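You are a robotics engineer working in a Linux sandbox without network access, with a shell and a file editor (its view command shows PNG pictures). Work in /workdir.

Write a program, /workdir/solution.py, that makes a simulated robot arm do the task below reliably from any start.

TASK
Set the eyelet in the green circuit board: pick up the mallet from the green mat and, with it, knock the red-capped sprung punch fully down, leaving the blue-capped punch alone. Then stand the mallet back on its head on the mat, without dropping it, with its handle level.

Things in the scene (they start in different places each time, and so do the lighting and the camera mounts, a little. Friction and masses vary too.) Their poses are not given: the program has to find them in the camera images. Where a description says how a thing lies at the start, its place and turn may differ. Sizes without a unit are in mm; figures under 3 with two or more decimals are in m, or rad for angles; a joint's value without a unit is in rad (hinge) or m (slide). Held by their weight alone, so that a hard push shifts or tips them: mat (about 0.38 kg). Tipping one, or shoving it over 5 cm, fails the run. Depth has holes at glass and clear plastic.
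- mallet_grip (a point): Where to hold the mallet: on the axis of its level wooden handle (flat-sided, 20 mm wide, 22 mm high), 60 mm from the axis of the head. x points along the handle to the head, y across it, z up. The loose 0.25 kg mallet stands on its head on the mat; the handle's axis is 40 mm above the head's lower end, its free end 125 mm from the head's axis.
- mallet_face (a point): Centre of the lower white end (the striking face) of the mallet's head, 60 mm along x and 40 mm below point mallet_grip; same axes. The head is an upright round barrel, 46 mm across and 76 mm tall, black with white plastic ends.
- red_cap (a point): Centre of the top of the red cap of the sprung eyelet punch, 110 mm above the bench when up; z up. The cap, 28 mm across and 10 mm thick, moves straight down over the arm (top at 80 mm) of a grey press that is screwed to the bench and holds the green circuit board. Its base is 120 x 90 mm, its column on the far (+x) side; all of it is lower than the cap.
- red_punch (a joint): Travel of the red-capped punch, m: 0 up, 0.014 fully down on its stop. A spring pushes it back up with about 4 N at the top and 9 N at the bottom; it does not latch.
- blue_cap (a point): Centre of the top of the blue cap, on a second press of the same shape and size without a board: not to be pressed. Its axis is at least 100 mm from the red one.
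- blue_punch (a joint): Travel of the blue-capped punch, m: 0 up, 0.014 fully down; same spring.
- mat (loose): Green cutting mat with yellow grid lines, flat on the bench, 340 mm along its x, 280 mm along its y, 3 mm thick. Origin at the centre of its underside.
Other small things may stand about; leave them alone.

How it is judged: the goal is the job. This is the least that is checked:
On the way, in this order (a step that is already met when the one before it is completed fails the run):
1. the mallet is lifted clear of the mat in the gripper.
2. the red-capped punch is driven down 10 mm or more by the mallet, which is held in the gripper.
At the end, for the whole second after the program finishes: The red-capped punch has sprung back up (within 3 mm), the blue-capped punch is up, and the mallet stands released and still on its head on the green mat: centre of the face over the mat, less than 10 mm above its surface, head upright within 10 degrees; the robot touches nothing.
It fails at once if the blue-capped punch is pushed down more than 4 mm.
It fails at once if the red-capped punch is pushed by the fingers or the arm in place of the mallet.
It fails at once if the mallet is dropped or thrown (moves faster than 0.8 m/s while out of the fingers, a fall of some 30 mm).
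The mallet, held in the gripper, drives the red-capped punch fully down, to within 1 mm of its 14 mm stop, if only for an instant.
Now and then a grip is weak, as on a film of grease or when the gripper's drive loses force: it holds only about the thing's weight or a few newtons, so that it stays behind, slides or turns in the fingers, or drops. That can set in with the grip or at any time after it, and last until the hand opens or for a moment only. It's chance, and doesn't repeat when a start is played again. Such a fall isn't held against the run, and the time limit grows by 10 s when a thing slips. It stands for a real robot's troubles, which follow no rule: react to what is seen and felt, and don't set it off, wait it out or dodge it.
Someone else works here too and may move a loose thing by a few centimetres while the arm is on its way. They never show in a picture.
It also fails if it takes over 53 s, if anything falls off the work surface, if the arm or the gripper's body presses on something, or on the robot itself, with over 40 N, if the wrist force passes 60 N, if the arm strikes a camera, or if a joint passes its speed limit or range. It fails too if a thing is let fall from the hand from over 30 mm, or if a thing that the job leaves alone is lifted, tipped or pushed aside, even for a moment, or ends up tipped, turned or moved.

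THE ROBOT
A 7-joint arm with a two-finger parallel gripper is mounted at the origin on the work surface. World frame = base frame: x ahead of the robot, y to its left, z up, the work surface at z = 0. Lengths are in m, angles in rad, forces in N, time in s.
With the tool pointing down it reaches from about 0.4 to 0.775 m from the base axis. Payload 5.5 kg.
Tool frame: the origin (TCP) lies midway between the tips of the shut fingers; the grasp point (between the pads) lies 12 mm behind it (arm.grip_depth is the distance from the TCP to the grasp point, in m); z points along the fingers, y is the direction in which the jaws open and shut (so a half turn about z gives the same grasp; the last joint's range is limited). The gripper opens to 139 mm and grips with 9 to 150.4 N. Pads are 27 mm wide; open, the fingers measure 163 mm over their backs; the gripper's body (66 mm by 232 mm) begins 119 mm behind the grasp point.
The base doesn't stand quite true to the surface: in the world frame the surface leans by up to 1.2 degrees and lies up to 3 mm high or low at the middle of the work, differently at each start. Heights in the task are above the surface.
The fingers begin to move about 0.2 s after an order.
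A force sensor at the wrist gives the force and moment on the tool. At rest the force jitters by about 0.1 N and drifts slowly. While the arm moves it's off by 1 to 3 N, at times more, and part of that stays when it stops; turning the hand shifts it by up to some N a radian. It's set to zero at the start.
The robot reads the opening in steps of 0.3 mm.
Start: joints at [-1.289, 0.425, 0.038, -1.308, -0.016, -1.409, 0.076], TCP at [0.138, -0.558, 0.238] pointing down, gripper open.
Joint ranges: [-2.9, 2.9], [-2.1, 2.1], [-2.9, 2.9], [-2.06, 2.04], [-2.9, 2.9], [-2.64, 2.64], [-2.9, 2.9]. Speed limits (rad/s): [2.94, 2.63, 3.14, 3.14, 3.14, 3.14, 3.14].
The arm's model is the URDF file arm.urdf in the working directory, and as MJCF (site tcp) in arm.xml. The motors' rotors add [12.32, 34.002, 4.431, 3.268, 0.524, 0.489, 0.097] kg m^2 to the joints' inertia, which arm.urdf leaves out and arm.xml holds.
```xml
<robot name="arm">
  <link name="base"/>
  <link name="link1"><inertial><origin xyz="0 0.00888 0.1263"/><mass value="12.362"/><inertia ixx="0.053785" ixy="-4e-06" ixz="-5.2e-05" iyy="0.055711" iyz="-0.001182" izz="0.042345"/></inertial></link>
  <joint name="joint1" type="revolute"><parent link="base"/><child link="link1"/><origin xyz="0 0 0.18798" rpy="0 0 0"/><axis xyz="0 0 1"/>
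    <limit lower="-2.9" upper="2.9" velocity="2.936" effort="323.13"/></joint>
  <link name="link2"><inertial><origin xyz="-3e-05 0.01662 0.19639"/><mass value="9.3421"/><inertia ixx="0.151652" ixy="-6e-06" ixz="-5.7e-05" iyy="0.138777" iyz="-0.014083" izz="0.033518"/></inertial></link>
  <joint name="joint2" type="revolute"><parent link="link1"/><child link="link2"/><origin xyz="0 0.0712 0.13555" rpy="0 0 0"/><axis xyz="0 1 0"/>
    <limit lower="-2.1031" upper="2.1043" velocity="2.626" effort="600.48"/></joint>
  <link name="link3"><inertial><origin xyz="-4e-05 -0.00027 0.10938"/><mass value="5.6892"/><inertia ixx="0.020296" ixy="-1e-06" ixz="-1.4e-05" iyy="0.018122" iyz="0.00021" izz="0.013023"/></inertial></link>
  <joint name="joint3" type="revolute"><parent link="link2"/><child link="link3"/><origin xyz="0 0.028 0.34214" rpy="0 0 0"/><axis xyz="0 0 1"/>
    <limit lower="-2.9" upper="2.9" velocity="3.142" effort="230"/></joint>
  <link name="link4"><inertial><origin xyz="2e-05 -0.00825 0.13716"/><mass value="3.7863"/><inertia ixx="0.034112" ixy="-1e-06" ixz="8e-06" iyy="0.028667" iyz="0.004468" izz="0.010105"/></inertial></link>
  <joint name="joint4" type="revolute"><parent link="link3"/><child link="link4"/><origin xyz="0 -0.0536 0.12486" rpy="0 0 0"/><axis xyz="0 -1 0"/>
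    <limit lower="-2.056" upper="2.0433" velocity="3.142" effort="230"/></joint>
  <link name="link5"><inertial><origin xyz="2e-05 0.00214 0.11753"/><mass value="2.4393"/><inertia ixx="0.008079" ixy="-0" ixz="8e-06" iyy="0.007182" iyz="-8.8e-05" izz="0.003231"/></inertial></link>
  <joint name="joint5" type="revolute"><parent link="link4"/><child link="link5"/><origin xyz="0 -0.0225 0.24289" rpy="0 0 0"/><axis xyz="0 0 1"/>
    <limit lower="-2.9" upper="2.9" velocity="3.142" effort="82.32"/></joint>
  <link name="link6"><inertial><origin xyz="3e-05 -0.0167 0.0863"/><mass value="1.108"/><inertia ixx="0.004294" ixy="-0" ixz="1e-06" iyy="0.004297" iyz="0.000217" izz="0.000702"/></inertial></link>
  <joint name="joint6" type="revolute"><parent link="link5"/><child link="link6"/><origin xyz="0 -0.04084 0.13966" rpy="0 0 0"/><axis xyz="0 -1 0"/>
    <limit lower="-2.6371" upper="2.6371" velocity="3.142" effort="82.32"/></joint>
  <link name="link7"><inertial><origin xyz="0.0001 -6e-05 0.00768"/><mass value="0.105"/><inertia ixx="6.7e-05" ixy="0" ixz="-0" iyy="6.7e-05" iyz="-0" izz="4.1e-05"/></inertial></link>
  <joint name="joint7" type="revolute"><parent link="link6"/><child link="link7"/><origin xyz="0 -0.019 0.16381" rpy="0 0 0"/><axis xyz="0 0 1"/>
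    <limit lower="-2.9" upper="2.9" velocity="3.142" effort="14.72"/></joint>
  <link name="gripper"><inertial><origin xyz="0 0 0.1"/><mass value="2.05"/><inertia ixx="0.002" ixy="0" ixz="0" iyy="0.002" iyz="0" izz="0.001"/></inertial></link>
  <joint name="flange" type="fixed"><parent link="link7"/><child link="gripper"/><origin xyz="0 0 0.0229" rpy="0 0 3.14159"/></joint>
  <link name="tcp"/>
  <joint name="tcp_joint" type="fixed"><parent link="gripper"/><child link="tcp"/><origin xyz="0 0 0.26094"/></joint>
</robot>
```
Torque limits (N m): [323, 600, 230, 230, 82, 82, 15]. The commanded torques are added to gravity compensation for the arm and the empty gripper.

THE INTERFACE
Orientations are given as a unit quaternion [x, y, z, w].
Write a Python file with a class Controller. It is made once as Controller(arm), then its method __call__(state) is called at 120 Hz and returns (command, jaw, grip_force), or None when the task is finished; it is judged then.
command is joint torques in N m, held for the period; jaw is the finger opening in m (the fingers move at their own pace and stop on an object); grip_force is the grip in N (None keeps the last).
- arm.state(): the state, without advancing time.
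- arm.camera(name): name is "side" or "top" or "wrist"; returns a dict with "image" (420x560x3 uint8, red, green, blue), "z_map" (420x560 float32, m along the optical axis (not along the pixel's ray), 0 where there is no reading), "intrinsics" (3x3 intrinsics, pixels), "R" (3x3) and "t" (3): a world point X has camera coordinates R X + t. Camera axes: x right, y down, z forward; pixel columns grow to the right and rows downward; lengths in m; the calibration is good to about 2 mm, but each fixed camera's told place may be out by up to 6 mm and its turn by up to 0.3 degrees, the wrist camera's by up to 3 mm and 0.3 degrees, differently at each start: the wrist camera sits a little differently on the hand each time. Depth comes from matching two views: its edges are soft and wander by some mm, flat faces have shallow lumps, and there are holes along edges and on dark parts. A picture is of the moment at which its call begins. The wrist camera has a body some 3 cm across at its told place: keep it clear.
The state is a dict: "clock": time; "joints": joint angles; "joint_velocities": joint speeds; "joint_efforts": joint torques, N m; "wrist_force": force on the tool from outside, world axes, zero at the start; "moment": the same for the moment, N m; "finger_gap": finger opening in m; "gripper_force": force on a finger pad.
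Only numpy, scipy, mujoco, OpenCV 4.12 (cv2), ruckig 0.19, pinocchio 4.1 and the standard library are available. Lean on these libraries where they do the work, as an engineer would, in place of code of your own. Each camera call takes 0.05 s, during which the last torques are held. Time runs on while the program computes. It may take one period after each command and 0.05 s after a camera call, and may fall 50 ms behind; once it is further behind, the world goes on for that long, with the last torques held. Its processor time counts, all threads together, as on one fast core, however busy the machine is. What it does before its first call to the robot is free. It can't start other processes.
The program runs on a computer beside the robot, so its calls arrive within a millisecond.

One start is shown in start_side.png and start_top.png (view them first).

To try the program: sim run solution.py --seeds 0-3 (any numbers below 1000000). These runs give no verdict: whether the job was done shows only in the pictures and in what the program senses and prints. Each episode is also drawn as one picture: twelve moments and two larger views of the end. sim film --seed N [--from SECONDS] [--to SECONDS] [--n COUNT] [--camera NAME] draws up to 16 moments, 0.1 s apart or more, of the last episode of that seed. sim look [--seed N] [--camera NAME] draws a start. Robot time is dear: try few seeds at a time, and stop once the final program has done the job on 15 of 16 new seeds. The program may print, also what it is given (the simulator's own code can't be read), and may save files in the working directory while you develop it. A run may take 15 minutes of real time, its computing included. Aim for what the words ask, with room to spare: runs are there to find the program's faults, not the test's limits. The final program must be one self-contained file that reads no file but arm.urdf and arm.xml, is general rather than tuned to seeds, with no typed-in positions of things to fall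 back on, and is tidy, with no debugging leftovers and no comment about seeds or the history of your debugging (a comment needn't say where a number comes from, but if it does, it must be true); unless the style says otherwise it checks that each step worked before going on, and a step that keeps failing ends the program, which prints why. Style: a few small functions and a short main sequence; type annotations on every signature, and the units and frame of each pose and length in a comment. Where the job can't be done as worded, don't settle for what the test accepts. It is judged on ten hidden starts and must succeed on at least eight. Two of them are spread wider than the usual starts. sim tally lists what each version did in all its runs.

View /workdir/start_side.png

View /workdir/start_top.png

```bash
cd /workdir; ls -la; cat arm.xml; sim --help; nproc
```

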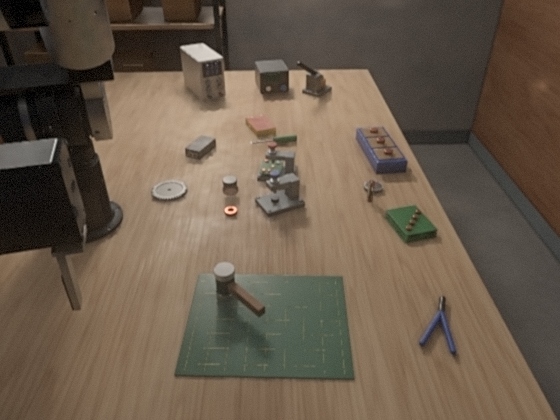

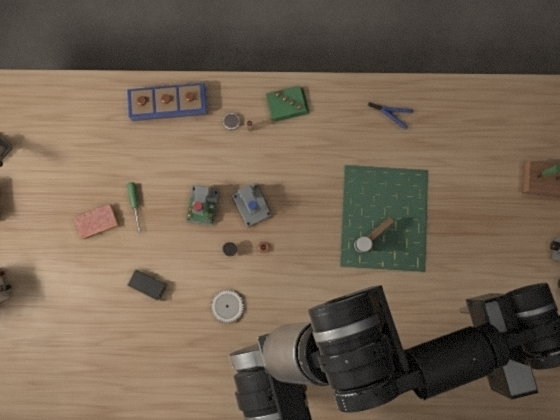

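```text
total 640
drwxr-xr-x  3 agent agent   4096 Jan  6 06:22 .
drwxr-xr-x 23 root  root    4096 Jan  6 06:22 ..
-rw-r--r--  1 agent agent   3478 Jan  1  1970 arm.urdf
-rw-r--r--  1 agent agent   2420 Jan  1  1970 arm.xml
drwxr-xr-x  2 agent agent   4096 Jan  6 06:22 pics
-rw-r--r--  1 agent agent 317871 Jan  1  1970 start_side.png
-rw-r--r--  1 agent agent 312832 Jan  1  1970 start_top.png
<mujoco model="arm">
  <compiler angle="radian" eulerseq="XYZ"/>
  <worldbody>
    <body name="link1" pos="0 0 0.18798" euler="0 0 0">
      <joint name="joint1" axis="0 0 1" range="-2.9 2.9" armature="12.3"/>
      <inertial pos="0 0.00888 0.1263" mass="12.362" fullinertia="0.053785 0.055711 0.042345 -4e-06 -5.2e-05 -0.001182"/>
      <body name="link2" pos="0 0.0712 0.13555" euler="0 0 0">
        <joint name="joint2" axis="0 1 0" range="-2.1031 2.1043" armature="34"/>
        <inertial pos="-3e-05 0.01662 0.19639" mass="9.3421" fullinertia="0.151652 0.138777 0.033518 -6e-06 -5.7e-05 -0.014083"/>
        <body name="link3" pos="0 0.028 0.34214" euler="0 0 0">
          <joint name="joint3" axis="0 0 1" range="-2.9 2.9" armature="4.43"/>
          <inertial pos="-4e-05 -0.00027 0.10938" mass="5.6892" fullinertia="0.020296 0.018122 0.013023 -1e-06 -1.4e-05 0.00021"/>
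          <body name="link4" pos="0 -0.0536 0.12486" euler="0 0 0">
            <joint name="joint4" axis="0 -1 0" range="-2.056 2.0433" armature="3.27"/>
            <inertial pos="2e-05 -0.00825 0.13716" mass="3.7863" fullinertia="0.034112 0.028667 0.010105 -1e-06 8e-06 0.004468"/>
            <body name="link5" pos="0 -0.0225 0.24289" euler="0 0 0">
              <joint name="joint5" axis="0 0 1" range="-2.9 2.9" armature="0.524"/>
              <inertial pos="2e-05 0.00214 0.11753" mass="2.4393" fullinertia="0.008079 0.007182 0.003231 -0 8e-06 -8.8e-05"/>
              <body name="link6" pos="0 -0.04084 0.13966" euler="0 0 0">
                <joint name="joint6" axis="0 -1 0" range="-2.6371 2.6371" armature="0.489"/>
                <inertial pos="3e-05 -0.0167 0.0863" mass="1.108" fullinertia="0.004294 0.004297 0.000702 -0 1e-06 0.000217"/>
                <body name="link7" pos="0 -0.019 0.16381" euler="0 0 0">
                  <joint name="joint7" axis="0 0 1" range="-2.9 2.9" armature="0.0973"/>
                  <inertial pos="0.0001 -6e-05 0.00768" mass="0.105" fullinertia="6.7e-05 6.7e-05 4.1e-05 0 -0 -0"/>
                  <body name="gripper" pos="0 0 0.0229" euler="0 0 3.14159">
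                    <inertial pos="0 0 0.100" mass="2.05" diaginertia="0.002 0.002 0.001"/>
                    <site name="tcp" pos="0 0 0.26094"/>
                  </body>
                </body>
              </body>
            </body>
          </body>
        </body>
      </body>
    </body>
  </worldbody>
</mujoco>usage: sim [-h] {run,look,film,tally} ...

positional arguments:
  {run,look,film,tally}

options:
  -h, --help            show this help message and exit
4
```

```bash
cd /workdir; for c in run look film tally; do sim $c --help; done; for s in 1 2 3 4 5 6; do sim look --seed $s --camera top; done; sim look --seed 1 --camera wrist; ls pics
```

```text
usage: sim run [-h] [--seeds SEEDS] [--film] program

positional arguments:
  program

options:
  -h, --help     show this help message and exit
  --seeds SEEDS
  --film
usage: sim look [-h] [--seed SEED] [--camera CAMERA]

options:
  -h, --help       show this help message and exit
  --seed SEED
  --camera CAMERA
usage: sim film [-h] [--seed SEED] [--from START] [--to STOP] [--n N]
                [--camera CAMERA]

options:
  -h, --help       show this help message and exit
  --seed SEED
  --from START
  --to STOP
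  --n N
  --camera CAMERA
usage: sim tally [-h] [program]

positional arguments:
  program

options:
  -h, --help  show this help message and exit
picture: /workdir/pics/look_1.png
picture: /workdir/pics/look_2.png
picture: /workdir/pics/look_3.png
picture: /workdir/pics/look_4.png
picture: /workdir/pics/look_5.png
picture: /workdir/pics/look_6.png
picture: /workdir/pics/look_7.png
look_1.png
look_2.png
look_3.png
look_4.png
look_5.png
look_6.png
look_7.png
```

```bash
cd /workdir; python -c "
import cv2,numpy as np
I=[cv2.imread(f'pics/look_{i}.png') for i in range(1,8)]
print([i.shape for i in I])
cv2.imwrite('m.png',np.vstack([np.hstack(I[0:3]),np.hstack(I[3:6])]))"
```

View /workdir/m.png

View /workdir/pics/look_7.png

```text
[(420, 560, 3), (420, 560, 3), (420, 560, 3), (420, 560, 3), (420, 560, 3), (420, 560, 3), (420, 560, 3)]
```

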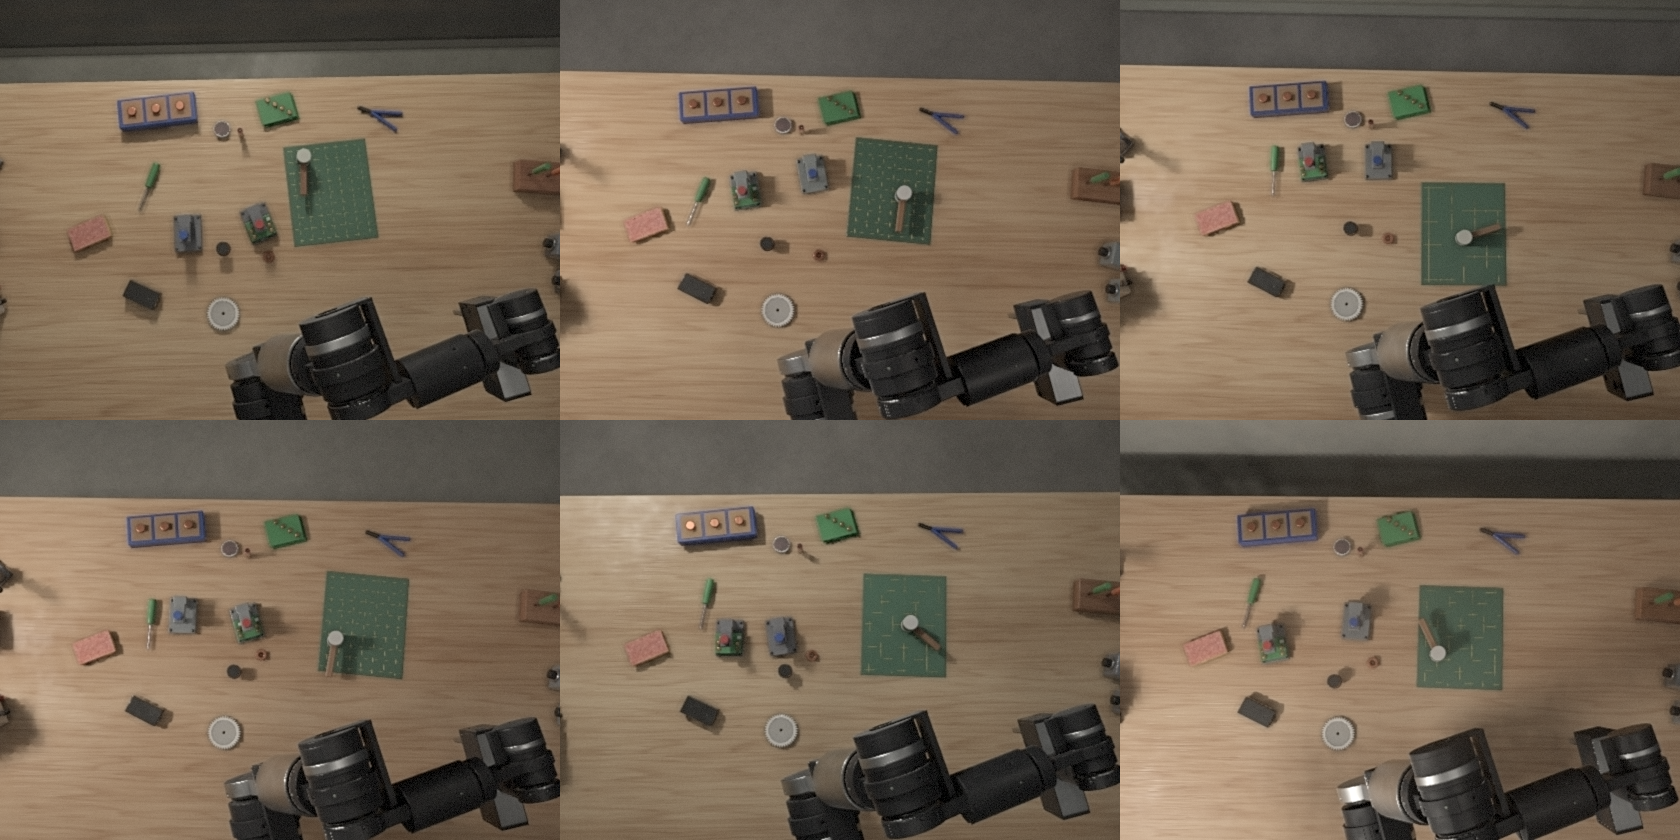

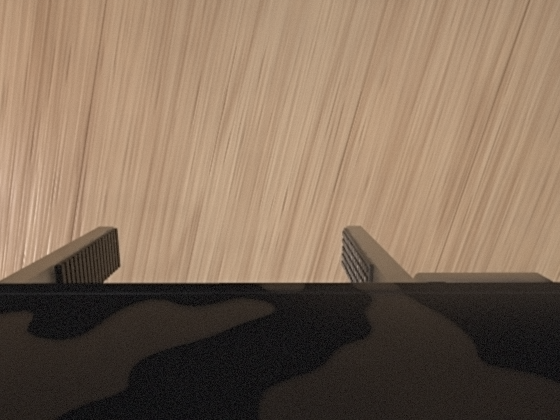

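```bash
cd /workdir; mkdir -p dev data; cat > dev/grab.py <<'E'
import numpy as np, pickle, time
class Controller:
    def __init__(s, arm): s.arm=arm
    def __call__(s, st):
        d={n:s.arm.camera(n) for n in ('top','side','wrist')}; d['st']=st
        pickle.dump(d,open(f'/workdir/data/start_{time.time_ns()}.pkl','wb'))
        print(st, s.arm.grip_depth)
        for n in ('top','side','wrist'): print(n,d[n]['intrinsics'].round(1).tolist(),d[n]['R'].round(3).tolist(),-d[n]['R'].T@d[n]['t'])
        return None
E
sim run dev/grab.py --seeds 0-5; ls data pics
```

```text
seed 0: ran (1.45 s)
  peaks (forces smoothed over 0.04 s; joint_speed as a share of its limit): {'wrist_N': 0.05, 'joint_speed': 0.0}
  printed:
    {'clock': 0.0, 'joints': array([-1.28939911,  0.42538827,  0.03767323, -1.30898042, -0.01553878,
           -1.40881393,  0.07640541]), 'joint_velocities': array([-2.18167171e-03, -9.04412915e-04, -1.79782840e-03, -7.26451434e-05,
            1.02481269e-03,  3.34508547e-03,  3.30997766e-04]), 'joint_efforts': array([-3.30825405e-01, -6.10363918e+01, -3.05217097e+00,  2.59019565e+01,
           -1.86220464e+00,  6.22332168e-02,  7.70410464e-03]), 'wrist_force': array([0., 0., 0.]), 'moment': array([-0.00165366, -0.00106965, -0.00248737]), 'gripper_force': 0.0, 'finger_gap': 0.138684} 0.0115
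    top [[552.3, 0.0, 276.8], [0.0, 552.3, 207.7], [0.0, 0.0, 1.0]] [[-0.007, -1.0, -0.01], [-0.991, 0.009, -0.135], [0.135, 0.009, -0.991]] [ 0.29938907 -0.05811776  1.80238639]
    side [[472.1, 0.0, 279.6], [0.0, 472.1, 204.1], [0.0, 0.0, 1.0]] [[0.999, -0.035, 0.007], [-0.013, -0.536, -0.844], [0.033, 0.843, -0.536]] [ 0.49433917 -1.06808639  0.74668499]
    wrist [[400.2, 0.0, 272.7], [0.0, 400.2, 208.1], [0.0, 0.0, 1.0]] [[-0.971, -0.24, -0.0], [-0.235, 0.95, 0.207], [-0.05, 0.201, -0.978]] [ 0.13202685 -0.63432145  0.47865659]
seed 1: ran (1.45 s)
  peaks (forces smoothed over 0.04 s; joint_speed as a share of its limit): {'wrist_N': 0.05, 'joint_speed': 0.0}
  printed:
    {'clock': 0.0, 'joints': array([-1.28940945,  0.42539555,  0.03765899, -1.30898205, -0.0155574 ,
           -1.40880059,  0.07639849]), 'joint_velocities': array([-1.86468509e-03, -9.96247761e-05,  2.33649429e-03,  1.80427193e-03,
            1.29520543e-03,  1.69494125e-03,  9.52172296e-04]), 'joint_efforts': array([ 9.60402796e-01, -6.15113828e+01, -2.56933652e+00,  2.58309162e+01,
           -1.71334656e+00,  1.91997433e-02,  7.67599772e-03]), 'wrist_force': array([0., 0., 0.]), 'moment': array([ 0.00245456, -0.00561593,  0.00166153]), 'gripper_force': 0.0, 'finger_gap': 0.138684} 0.0115
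    top [[552.3, 0.0, 276.8], [0.0, 552.3, 207.7], [0.0, 0.0, 1.0]] [[-0.02, -1.0, -0.004], [-0.992, 0.02, -0.125], [0.125, 0.001, -0.992]] [ 0.31145591 -0.02548232  1.82455115]
    side [[472.1, 0.0, 279.6], [0.0, 472.1, 204.1], [0.0, 0.0, 1.0]] [[0.998, -0.054, -0.04], [-0.064, -0.556, -0.829], [0.023, 0.83, -0.558]] [ 0.50641524 -1.04453634  0.77131962]
    wrist [[400.2, 0.0, 272.7], [0.0, 400.2, 208.1], [0.0, 0.0, 1.0]] [[-0.971, -0.24, -0.0], [-0.235, 0.95, 0.207], [-0.05, 0.201, -0.978]] [ 0.13201021 -0.63432664  0.47865964]
seed 2: ran (1.45 s)
  peaks (forces smoothed over 0.04 s; joint_speed as a share of its limit): {'wrist_N': 0.06, 'joint_speed': 0.0}
  printed:
    {'clock': 0.0, 'joints': array([-1.28938802,  0.42539057,  0.03767405, -1.30898157, -0.01553765,
           -1.40880358,  0.07640096]), 'joint_velocities': array([ 0.00133652,  0.00076508,  0.00129546, -0.00165124,  0.00102864,
            0.00059199,  0.0002825 ]), 'joint_efforts': array([-6.33244900e-01, -6.09282355e+01, -3.17814159e+00,  2.59195639e+01,
           -1.89268352e+00,  7.32975971e-02, -1.39368466e-03]), 'wrist_force': array([0., 0., 0.]), 'moment': array([ 0.00061817,  0.00322505, -0.00175648]), 'gripper_force': 0.0, 'finger_gap': 0.138684} 0.0115
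    top [[552.3, 0.0, 276.8], [0.0, 552.3, 207.7], [0.0, 0.0, 1.0]] [[0.014, -1.0, 0.005], [-0.99, -0.015, -0.143], [0.143, -0.003, -0.99]] [ 0.28626205 -0.03585873  1.82487029]
    side [[472.1, 0.0, 279.6], [0.0, 472.1, 204.1], [0.0, 0.0, 1.0]] [[0.999, -0.046, 0.015], [-0.014, -0.564, -0.826], [0.047, 0.825, -0.564]] [ 0.48716767 -1.0523299   0.77684295]
    wrist [[400.2, 0.0, 272.7], [0.0, 400.2, 208.1], [0.0, 0.0, 1.0]] [[-0.971, -0.24, -0.0], [-0.235, 0.95, 0.207], [-0.05, 0.201, -0.978]] [ 0.13202868 -0.63431707  0.47866233]
seed 3: ran (1.45 s)
  peaks (forces smoothed over 0.04 s; joint_speed as a share of its limit): {'wrist_N': 0.04, 'joint_speed': 0.0}
  printed:
    {'clock': 0.0, 'joints': array([-1.28938471,  0.42539722,  0.03768149, -1.30897878, -0.01551518,
           -1.40880103,  0.07640204]), 'joint_velocities': array([ 2.05305590e-04,  1.19290533e-03, -4.30988993e-04, -1.14618213e-03,
           -2.09119357e-05, -1.26740056e-03, -6.44409758e-07]), 'joint_efforts': array([-1.25157856e+00, -6.17512080e+01, -3.63541273e+00,  2.57745912e+01,
           -1.98410689e+00, -1.09071357e-02,  9.22931838e-03]), 'wrist_force': array([0., 0., 0.]), 'moment': array([-0.00163362, -0.00227102, -0.00347279]), 'gripper_force': 0.0, 'finger_gap': 0.138684} 0.0115
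    top [[552.3, 0.0, 276.8], [0.0, 552.3, 207.7], [0.0, 0.0, 1.0]] [[0.023, -1.0, -0.008], [-0.99, -0.022, -0.138], [0.138, 0.011, -0.99]] [ 0.26950589 -0.03782575  1.82001797]
    side [[472.1, 0.0, 279.6], [0.0, 472.1, 204.1], [0.0, 0.0, 1.0]] [[0.999, -0.043, 0.028], [0.0, -0.547, -0.837], [0.051, 0.836, -0.546]] [ 0.45871101 -1.04018103  0.74687305]
    wrist [[400.2, 0.0, 272.7], [0.0, 400.2, 208.1], [0.0, 0.0, 1.0]] [[-0.971, -0.24, -0.0], [-0.235, 0.95, 0.207], [-0.05, 0.201, -0.978]] [ 0.13204384 -0.6343202   0.47865267]
seed 4: ran (1.45 s)
  peaks (forces smoothed over 0.04 s; joint_speed as a share of its limit): {'wrist_N': 0.06, 'joint_speed': 0.0}
  printed:
    {'clock': 0.0, 'joints': array([-1.28940671,  0.42539789,  0.03766238, -1.30897552, -0.01555255,
           -1.40880066,  0.07639443]), 'joint_velocities': array([-6.40991469e-04, -9.69211014e-04, -9.98060666e-04,  4.39682553e-04,
            8.09336889e-04, -3.81888464e-04, -5.91210374e-06]), 'joint_efforts': array([ 7.78022128e-01, -6.17777066e+01, -2.71396465e+00,  2.57829229e+01,
           -1.74980544e+00,  1.22254628e-03, -3.28091105e-03]), 'wrist_force': array([0., 0., 0.]), 'moment': array([ 0.00645042, -0.00463296,  0.00692702]), 'gripper_force': 0.0, 'finger_gap': 0.138684} 0.0115
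    top [[552.3, 0.0, 276.8], [0.0, 552.3, 207.7], [0.0, 0.0, 1.0]] [[0.012, -1.0, -0.005], [-0.991, -0.011, -0.131], [0.131, 0.007, -0.991]] [ 0.30378428 -0.03413757  1.83002221]
    side [[472.1, 0.0, 279.6], [0.0, 472.1, 204.1], [0.0, 0.0, 1.0]] [[1.0, 0.004, -0.011], [-0.007, -0.557, -0.83], [-0.009, 0.83, -0.557]] [ 0.51855633 -1.06974087  0.79124835]
    wrist [[400.2, 0.0, 272.7], [0.0, 400.2, 208.1], [0.0, 0.0, 1.0]] [[-0.971, -0.24, -0.0], [-0.235, 0.95, 0.207], [-0.05, 0.201, -0.978]] [ 0.13201497 -0.63432809  0.47865853]
seed 5: ran (1.45 s)
  peaks (forces smoothed over 0.04 s; joint_speed as a share of its limit): {'wrist_N': 0.04, 'joint_speed': 0.0}
  printed:
    {'clock': 0.0, 'joints': array([-1.28939235,  0.4253843 ,  0.03766961, -1.30898873, -0.01553524,
           -1.40881478,  0.07639344]), 'joint_velocities': array([-0.00107724, -0.00192798,  0.00065543, -0.00010454,  0.00093441,
           -0.00268265, -0.001263  ]), 'joint_efforts': array([-5.22337589e-01, -6.06455784e+01, -3.06023573e+00,  2.59543823e+01,
           -1.87979469e+00,  1.01384829e-01,  1.11471267e-02]), 'wrist_force': array([0., 0., 0.]), 'moment': array([-0.00054513,  0.00145915,  0.00233904]), 'gripper_force': 0.0, 'finger_gap': 0.138684} 0.0115
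    top [[552.3, 0.0, 276.8], [0.0, 552.3, 207.7], [0.0, 0.0, 1.0]] [[-0.016, -1.0, -0.007], [-0.991, 0.017, -0.132], [0.132, 0.004, -0.991]] [ 0.29188209 -0.04677352  1.81115187]
    side [[472.1, 0.0, 279.6], [0.0, 472.1, 204.1], [0.0, 0.0, 1.0]] [[0.998, -0.058, -0.023], [-0.05, -0.529, -0.847], [0.037, 0.847, -0.53]] [ 0.47695763 -1.06185536  0.756899  ]
    wrist [[400.2, 0.0, 272.7], [0.0, 400.2, 208.1], [0.0, 0.0, 1.0]] [[-0.971, -0.24, -0.0], [-0.235, 0.95, 0.207], [-0.05, 0.201, -0.978]] [ 0.13202535 -0.63431625  0.47866204]
6 run
data:
start_1799216696057524978.pkl
start_1799216696179632940.pkl
start_1799216696222763778.pkl
start_1799216697477477559.pkl
start_1799216704005006636.pkl
start_1799216704040974031.pkl

pics:
look_1.png
look_2.png
look_3.png
look_4.png
look_5.png
look_6.png
look_7.png
```

```bash
cd /workdir; cat > dev/a.py <<'E'
import numpy as np,pickle,glob,mujoco,cv2
np.set_printoptions(precision=4,suppress=True)
m=mujoco.MjModel.from_xml_path('arm.xml');d=mujoco.MjData(m)
fs=sorted(glob.glob('data/start*'))
D=pickle.load(open(fs[0],'rb'))
d.qpos[:]=D['st']['joints'];mujoco.mj_forward(m,d)
R=d.site_xmat[0].reshape(3,3);p=d.site_xpos[0];print(p,R, d.qfrc_bias)
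w=D['wrist'];print(R.T@(-w['R'].T@w['t']-p),R.T@w['R'].T)
def cloud(c):
    K=c['intrinsics'];v,u=np.mgrid[:420,:560];z=c['z_map']
    P=np.stack([(u-K[0,2])/K[0,0]*z,(v-K[1,2])/K[1,1]*z,z],-1)
    return (P-c['t'])@c['R']
rows=[]
for n in('top','side','wrist'):
    P=cloud(D[n]);h=cv2.applyColorMap(np.clip((P[...,2]+.02)/.15*255,0,255).astype('u1'),cv2.COLORMAP_TURBO);h[D[n]['z_map']==0]=0
    rows.append(np.hstack([D[n]['image'][...,::-1],h]))
cv2.imwrite('m.png',cv2.resize(np.vstack(rows),None,fx=1.4,fy=1.4))
E
python dev/a.py
```

View /workdir/m.png

```text
[ 0.1377 -0.5579  0.2379] [[ 0.2395 -0.9709 -0.0002]
 [-0.9709 -0.2395  0.0013]
 [-0.0013 -0.0001 -1.    ]] [  0.     -61.6473  -3.0773  25.6112  -1.8132  -0.0094   0.    ]
[ 0.0726  0.0238 -0.2409] [[ 0.0008 -0.9786 -0.2056]
 [ 1.      0.0008  0.0001]
 [ 0.     -0.2056  0.9786]]
```

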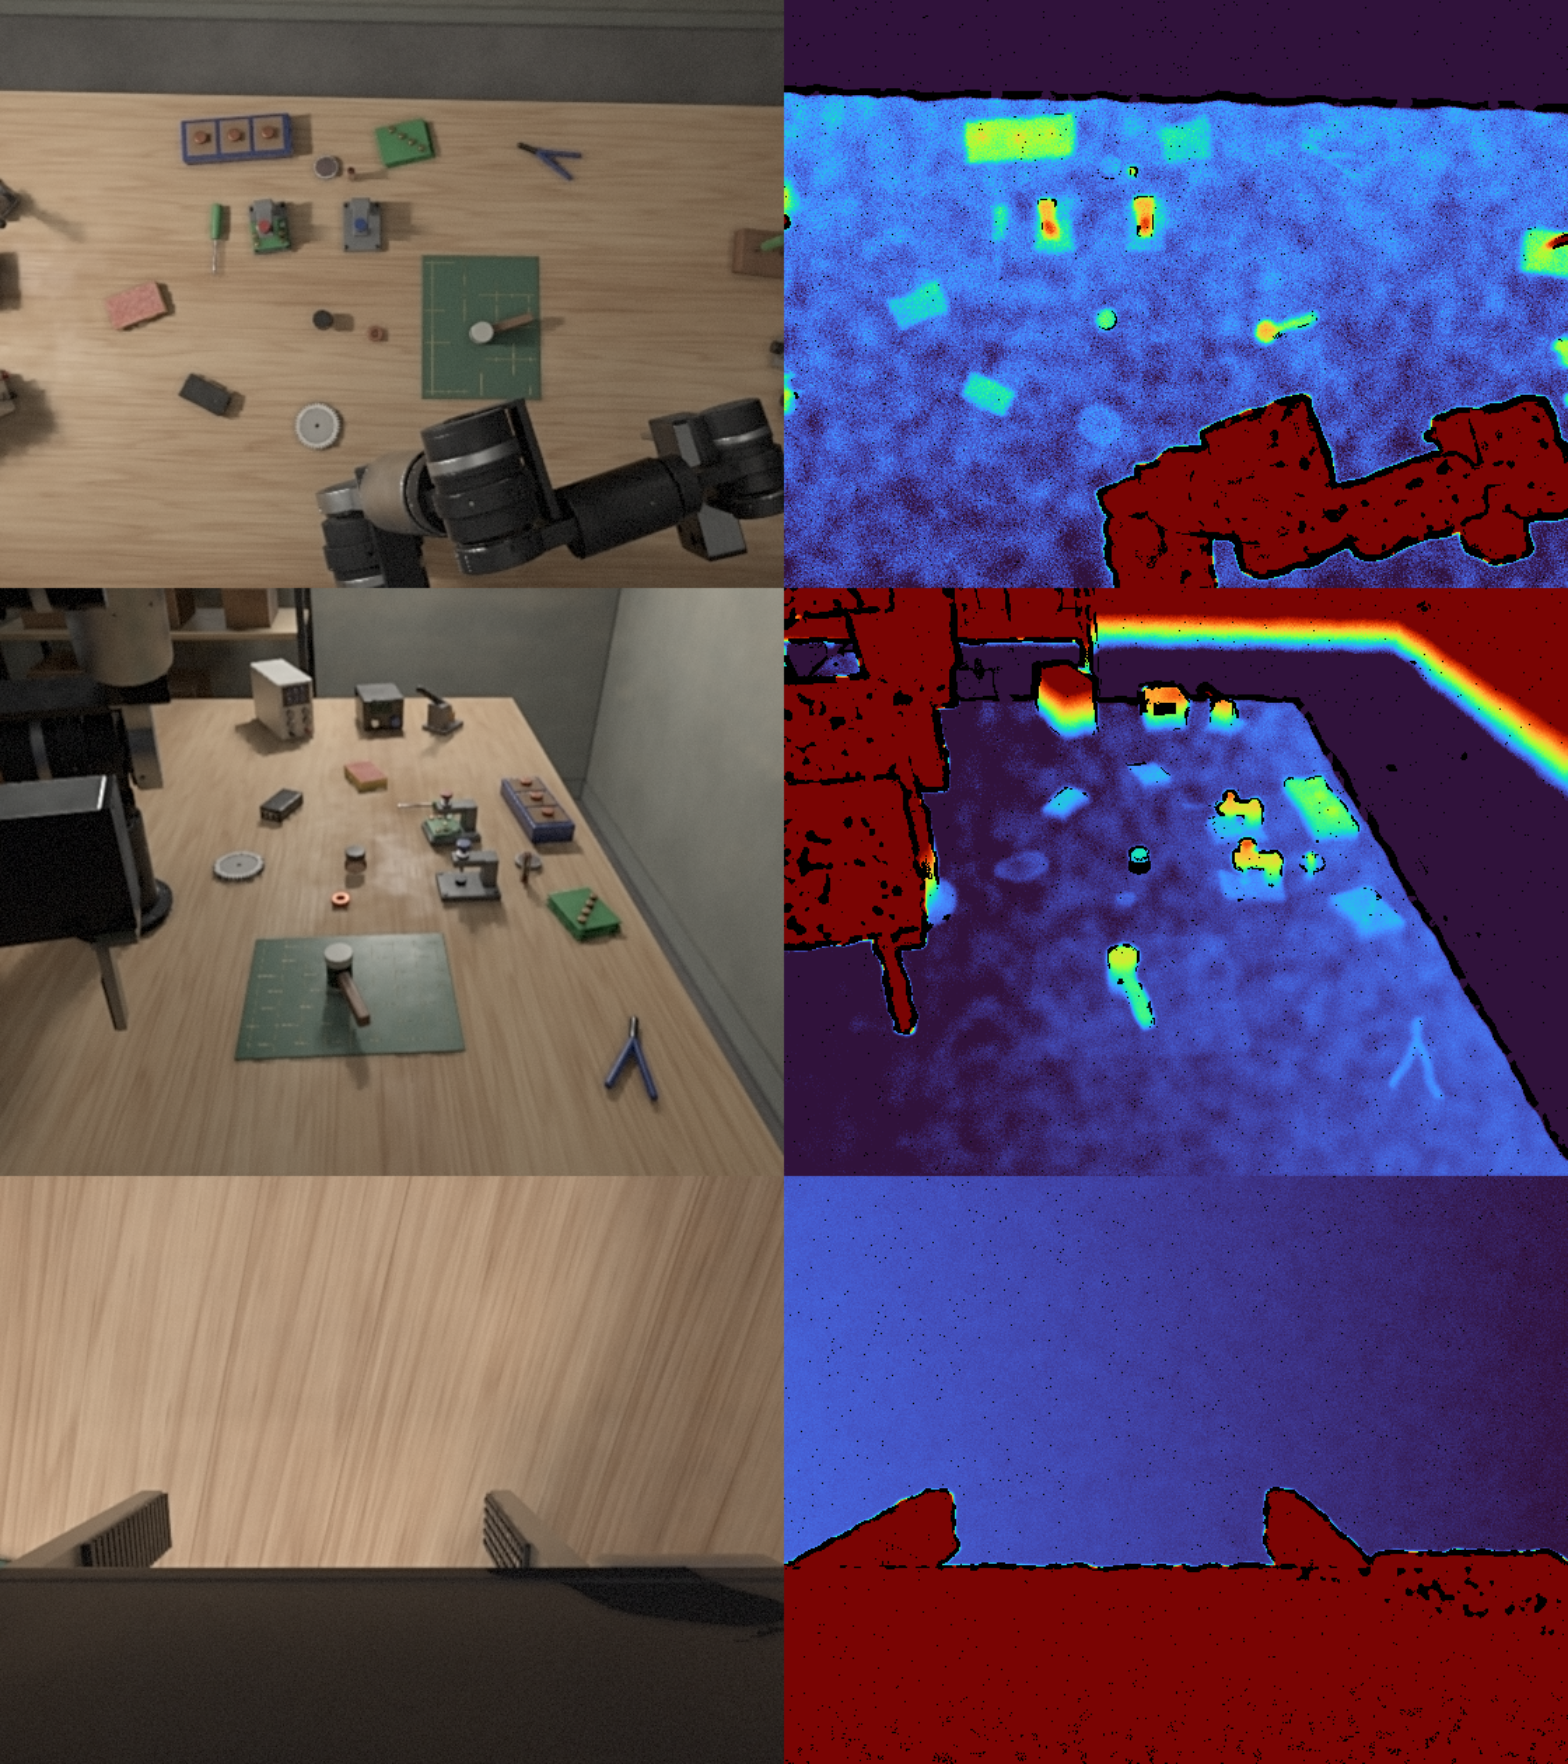

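```bash
cd /workdir; cat > dev/k.py <<'E'
import numpy as np,mujoco,time
from scipy.spatial.transform import Rotation as Rot
np.set_printoptions(precision=2,suppress=True)
m=mujoco.MjModel.from_xml_path('arm.xml');d=mujoco.MjData(m)
F=[0,1,3,4,5,6]
def ik(p,R,q):
    q=q.copy();J=np.zeros((6,7))
    for i in range(60):
        d.qpos[:]=q;mujoco.mj_kinematics(m,d);mujoco.mj_comPos(m,d)
        e=np.r_[p-d.site_xpos[0],Rot.from_matrix(R@d.site_xmat[0].reshape(3,3).T).as_rotvec()]
        if np.abs(e).max()<1e-5:return q
        mujoco.mj_jacSite(m,d,J[:3],J[3:],0)
        s=np.linalg.solve(J[:,F],e);q[F]+=s*min(1,.4/np.abs(s).max())
R=np.diag([-1.,1,-1])
for r in(.38,.42,.5,.6,.7,.78,.82):
  for z in(.03,.2):
    for j3 in(0,.4,.8,-.8):
        print(r,z,j3,ik(np.array([r,0,z]),R,np.array([0,.5,j3,-1.3,0,-1.3,2.9])))
E
python dev/k.py
cat > dev/b.py <<'E'
import numpy as np,pickle,glob,cv2
fs=sorted(glob.glob('data/start*'));o=[]
for f in fs:
    c=pickle.load(open(f,'rb'))['top'];o.append(cv2.resize(c['image'][110:310,150:450,::-1],None,fx=2.5,fy=2.5,interpolation=cv2.INTER_NEAREST))
cv2.imwrite('m.png',np.vstack([np.hstack(o[i:i+2]) for i in(0,2,4)]))
E
python dev/b.py
```

View /workdir/m.png

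```text
0.38 0.03 0 [ 0.1   0.29  0.   -2.16 -0.   -0.7   3.24]
0.38 0.03 0.4 [-0.24  0.21  0.4  -2.26 -0.13 -0.69  3.39]
0.38 0.03 0.8 [-0.57  0.16  0.8  -2.36 -0.19 -0.68  3.51]
0.38 0.03 -0.8 [ 0.67  0.63 -0.8  -1.93  0.6  -0.84  2.69]
0.38 0.2 0 [ 0.1   0.05  0.   -1.9   0.   -1.19  3.24]
0.38 0.2 0.4 [-0.29 -0.03  0.4  -1.99  0.01 -1.19  3.24]
0.38 0.2 0.8 [-0.7  -0.13  0.8  -2.06  0.1  -1.18  3.2 ]
0.38 0.2 -0.8 [ 0.77  0.3  -0.8  -1.74  0.23 -1.2   3.05]
0.42 0.03 0 [ 0.09  0.35  0.   -2.05  0.   -0.73  3.23]
0.42 0.03 0.4 [-0.24  0.28  0.4  -2.17 -0.16 -0.72  3.41]
0.42 0.03 0.8 [-0.56  0.24  0.8  -2.26 -0.26 -0.73  3.56]
0.42 0.03 -0.8 [ 0.63  0.7  -0.8  -1.83  0.63 -0.89  2.67]
0.42 0.2 0 [ 0.09  0.13  0.   -1.81  0.   -1.2   3.23]
0.42 0.2 0.4 [-0.28  0.05  0.4  -1.9  -0.02 -1.19  3.27]
0.42 0.2 0.8 [-0.66 -0.03  0.8  -1.98  0.02 -1.18  3.28]
0.42 0.2 -0.8 [ 0.69  0.41 -0.8  -1.63  0.31 -1.23  2.97]
0.5 0.03 0 [ 0.07  0.48  0.   -1.83  0.   -0.83  3.22]
0.5 0.03 0.4 [-0.23  0.41  0.4  -1.95 -0.22 -0.82  3.43]
0.5 0.03 0.8 [-0.54  0.39  0.8  -2.06 -0.38 -0.84  3.62]
0.5 0.03 -0.8 [ 0.55  0.82 -0.8  -1.6   0.67 -1.01  2.68]
0.5 0.2 0 [ 0.07  0.3   0.   -1.6  -0.   -1.24  3.22]
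0.5 0.2 0.4 [-0.25  0.22  0.4  -1.7  -0.09 -1.24  3.32]
0.5 0.2 0.8 [-0.58  0.17  0.8  -1.79 -0.13 -1.23  3.4 ]
0.5 0.2 -0.8 [ 0.56  0.59 -0.8  -1.41  0.42 -1.32  2.88]
0.6 0.03 0 [ 0.06  0.65  0.   -1.52 -0.   -0.97  3.2 ]
0.6 0.03 0.4 [-0.21  0.58  0.4  -1.65 -0.27 -0.96  3.43]
0.6 0.03 0.8 [-0.49  0.58  0.8  -1.77 -0.49 -1.    3.64]
0.6 0.03 -0.8 [ 0.44  0.98 -0.8  -1.29  0.7  -1.16  2.73]
0.6 0.2 0 [ 0.06  0.5   0.   -1.29 -0.   -1.35  3.2 ]
0.6 0.2 0.4 [-0.2   0.43  0.4  -1.41 -0.17 -1.34  3.34]
0.6 0.2 0.8 [-0.48  0.4   0.8  -1.51 -0.29 -1.35  3.48]
0.6 0.2 -0.8 [ 0.42  0.79 -0.8  -1.09  0.54 -1.46  2.87]
0.7 0.03 0 [ 0.05  0.85  0.   -1.14 -0.   -1.15  3.19]
0.7 0.03 0.4 [-0.17  0.78  0.4  -1.28 -0.3  -1.14  3.4 ]
0.7 0.03 0.8 [-0.41  0.78  0.8  -1.41 -0.57 -1.19  3.6 ]
0.7 0.03 -0.8 [ 0.32  1.13 -0.8  -0.92  0.73 -1.32  2.83]
0.7 0.2 0 [ 0.05  0.75  0.   -0.87 -0.   -1.52  3.19]
0.7 0.2 0.4 [-0.14  0.67  0.4  -1.01 -0.24 -1.51  3.34]
0.7 0.2 0.8 [-0.36  0.65  0.8  -1.13 -0.45 -1.53  3.49]
0.7 0.2 -0.8 [ 0.26  1.   -0.8  -0.67  0.65 -1.63  2.94]
0.78 0.03 0 [ 0.05  1.05  0.   -0.73  0.   -1.36  3.19]
0.78 0.03 0.4 [-0.11  0.97  0.4  -0.88 -0.34 -1.35  3.34]
0.78 0.03 0.8 [-0.3   0.96  0.8  -1.02 -0.64 -1.38  3.51]
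0.78 0.03 -0.8 [ 0.19  1.28 -0.8  -0.52  0.76 -1.49  2.96]
0.78 0.2 0 [ 0.05  1.07  0.   -0.23 -0.   -1.84  3.19]
0.78 0.2 0.4 [-0.04  0.97  0.4  -0.41 -0.33 -1.79  3.26]
0.78 0.2 0.8 [-0.19  0.9   0.8  -0.6  -0.61 -1.77  3.38]
0.78 0.2 -0.8 [ 0.05  1.21 -0.8  -0.1   0.78 -1.86  3.12]
0.82 0.03 0 [ 0.04  1.21  0.   -0.39  0.   -1.54  3.19]
0.82 0.03 0.4 [-0.06  1.12  0.4  -0.56 -0.36 -1.51  3.29]
0.82 0.03 0.8 [-0.22  1.07  0.8  -0.73 -0.68 -1.52  3.42]
0.82 0.03 -0.8 [ 0.09  1.38 -0.8  -0.22  0.78 -1.6   3.07]
0.82 0.2 0 None
0.82 0.2 0.4 None
0.82 0.2 0.8 None
0.82 0.2 -0.8 None
```

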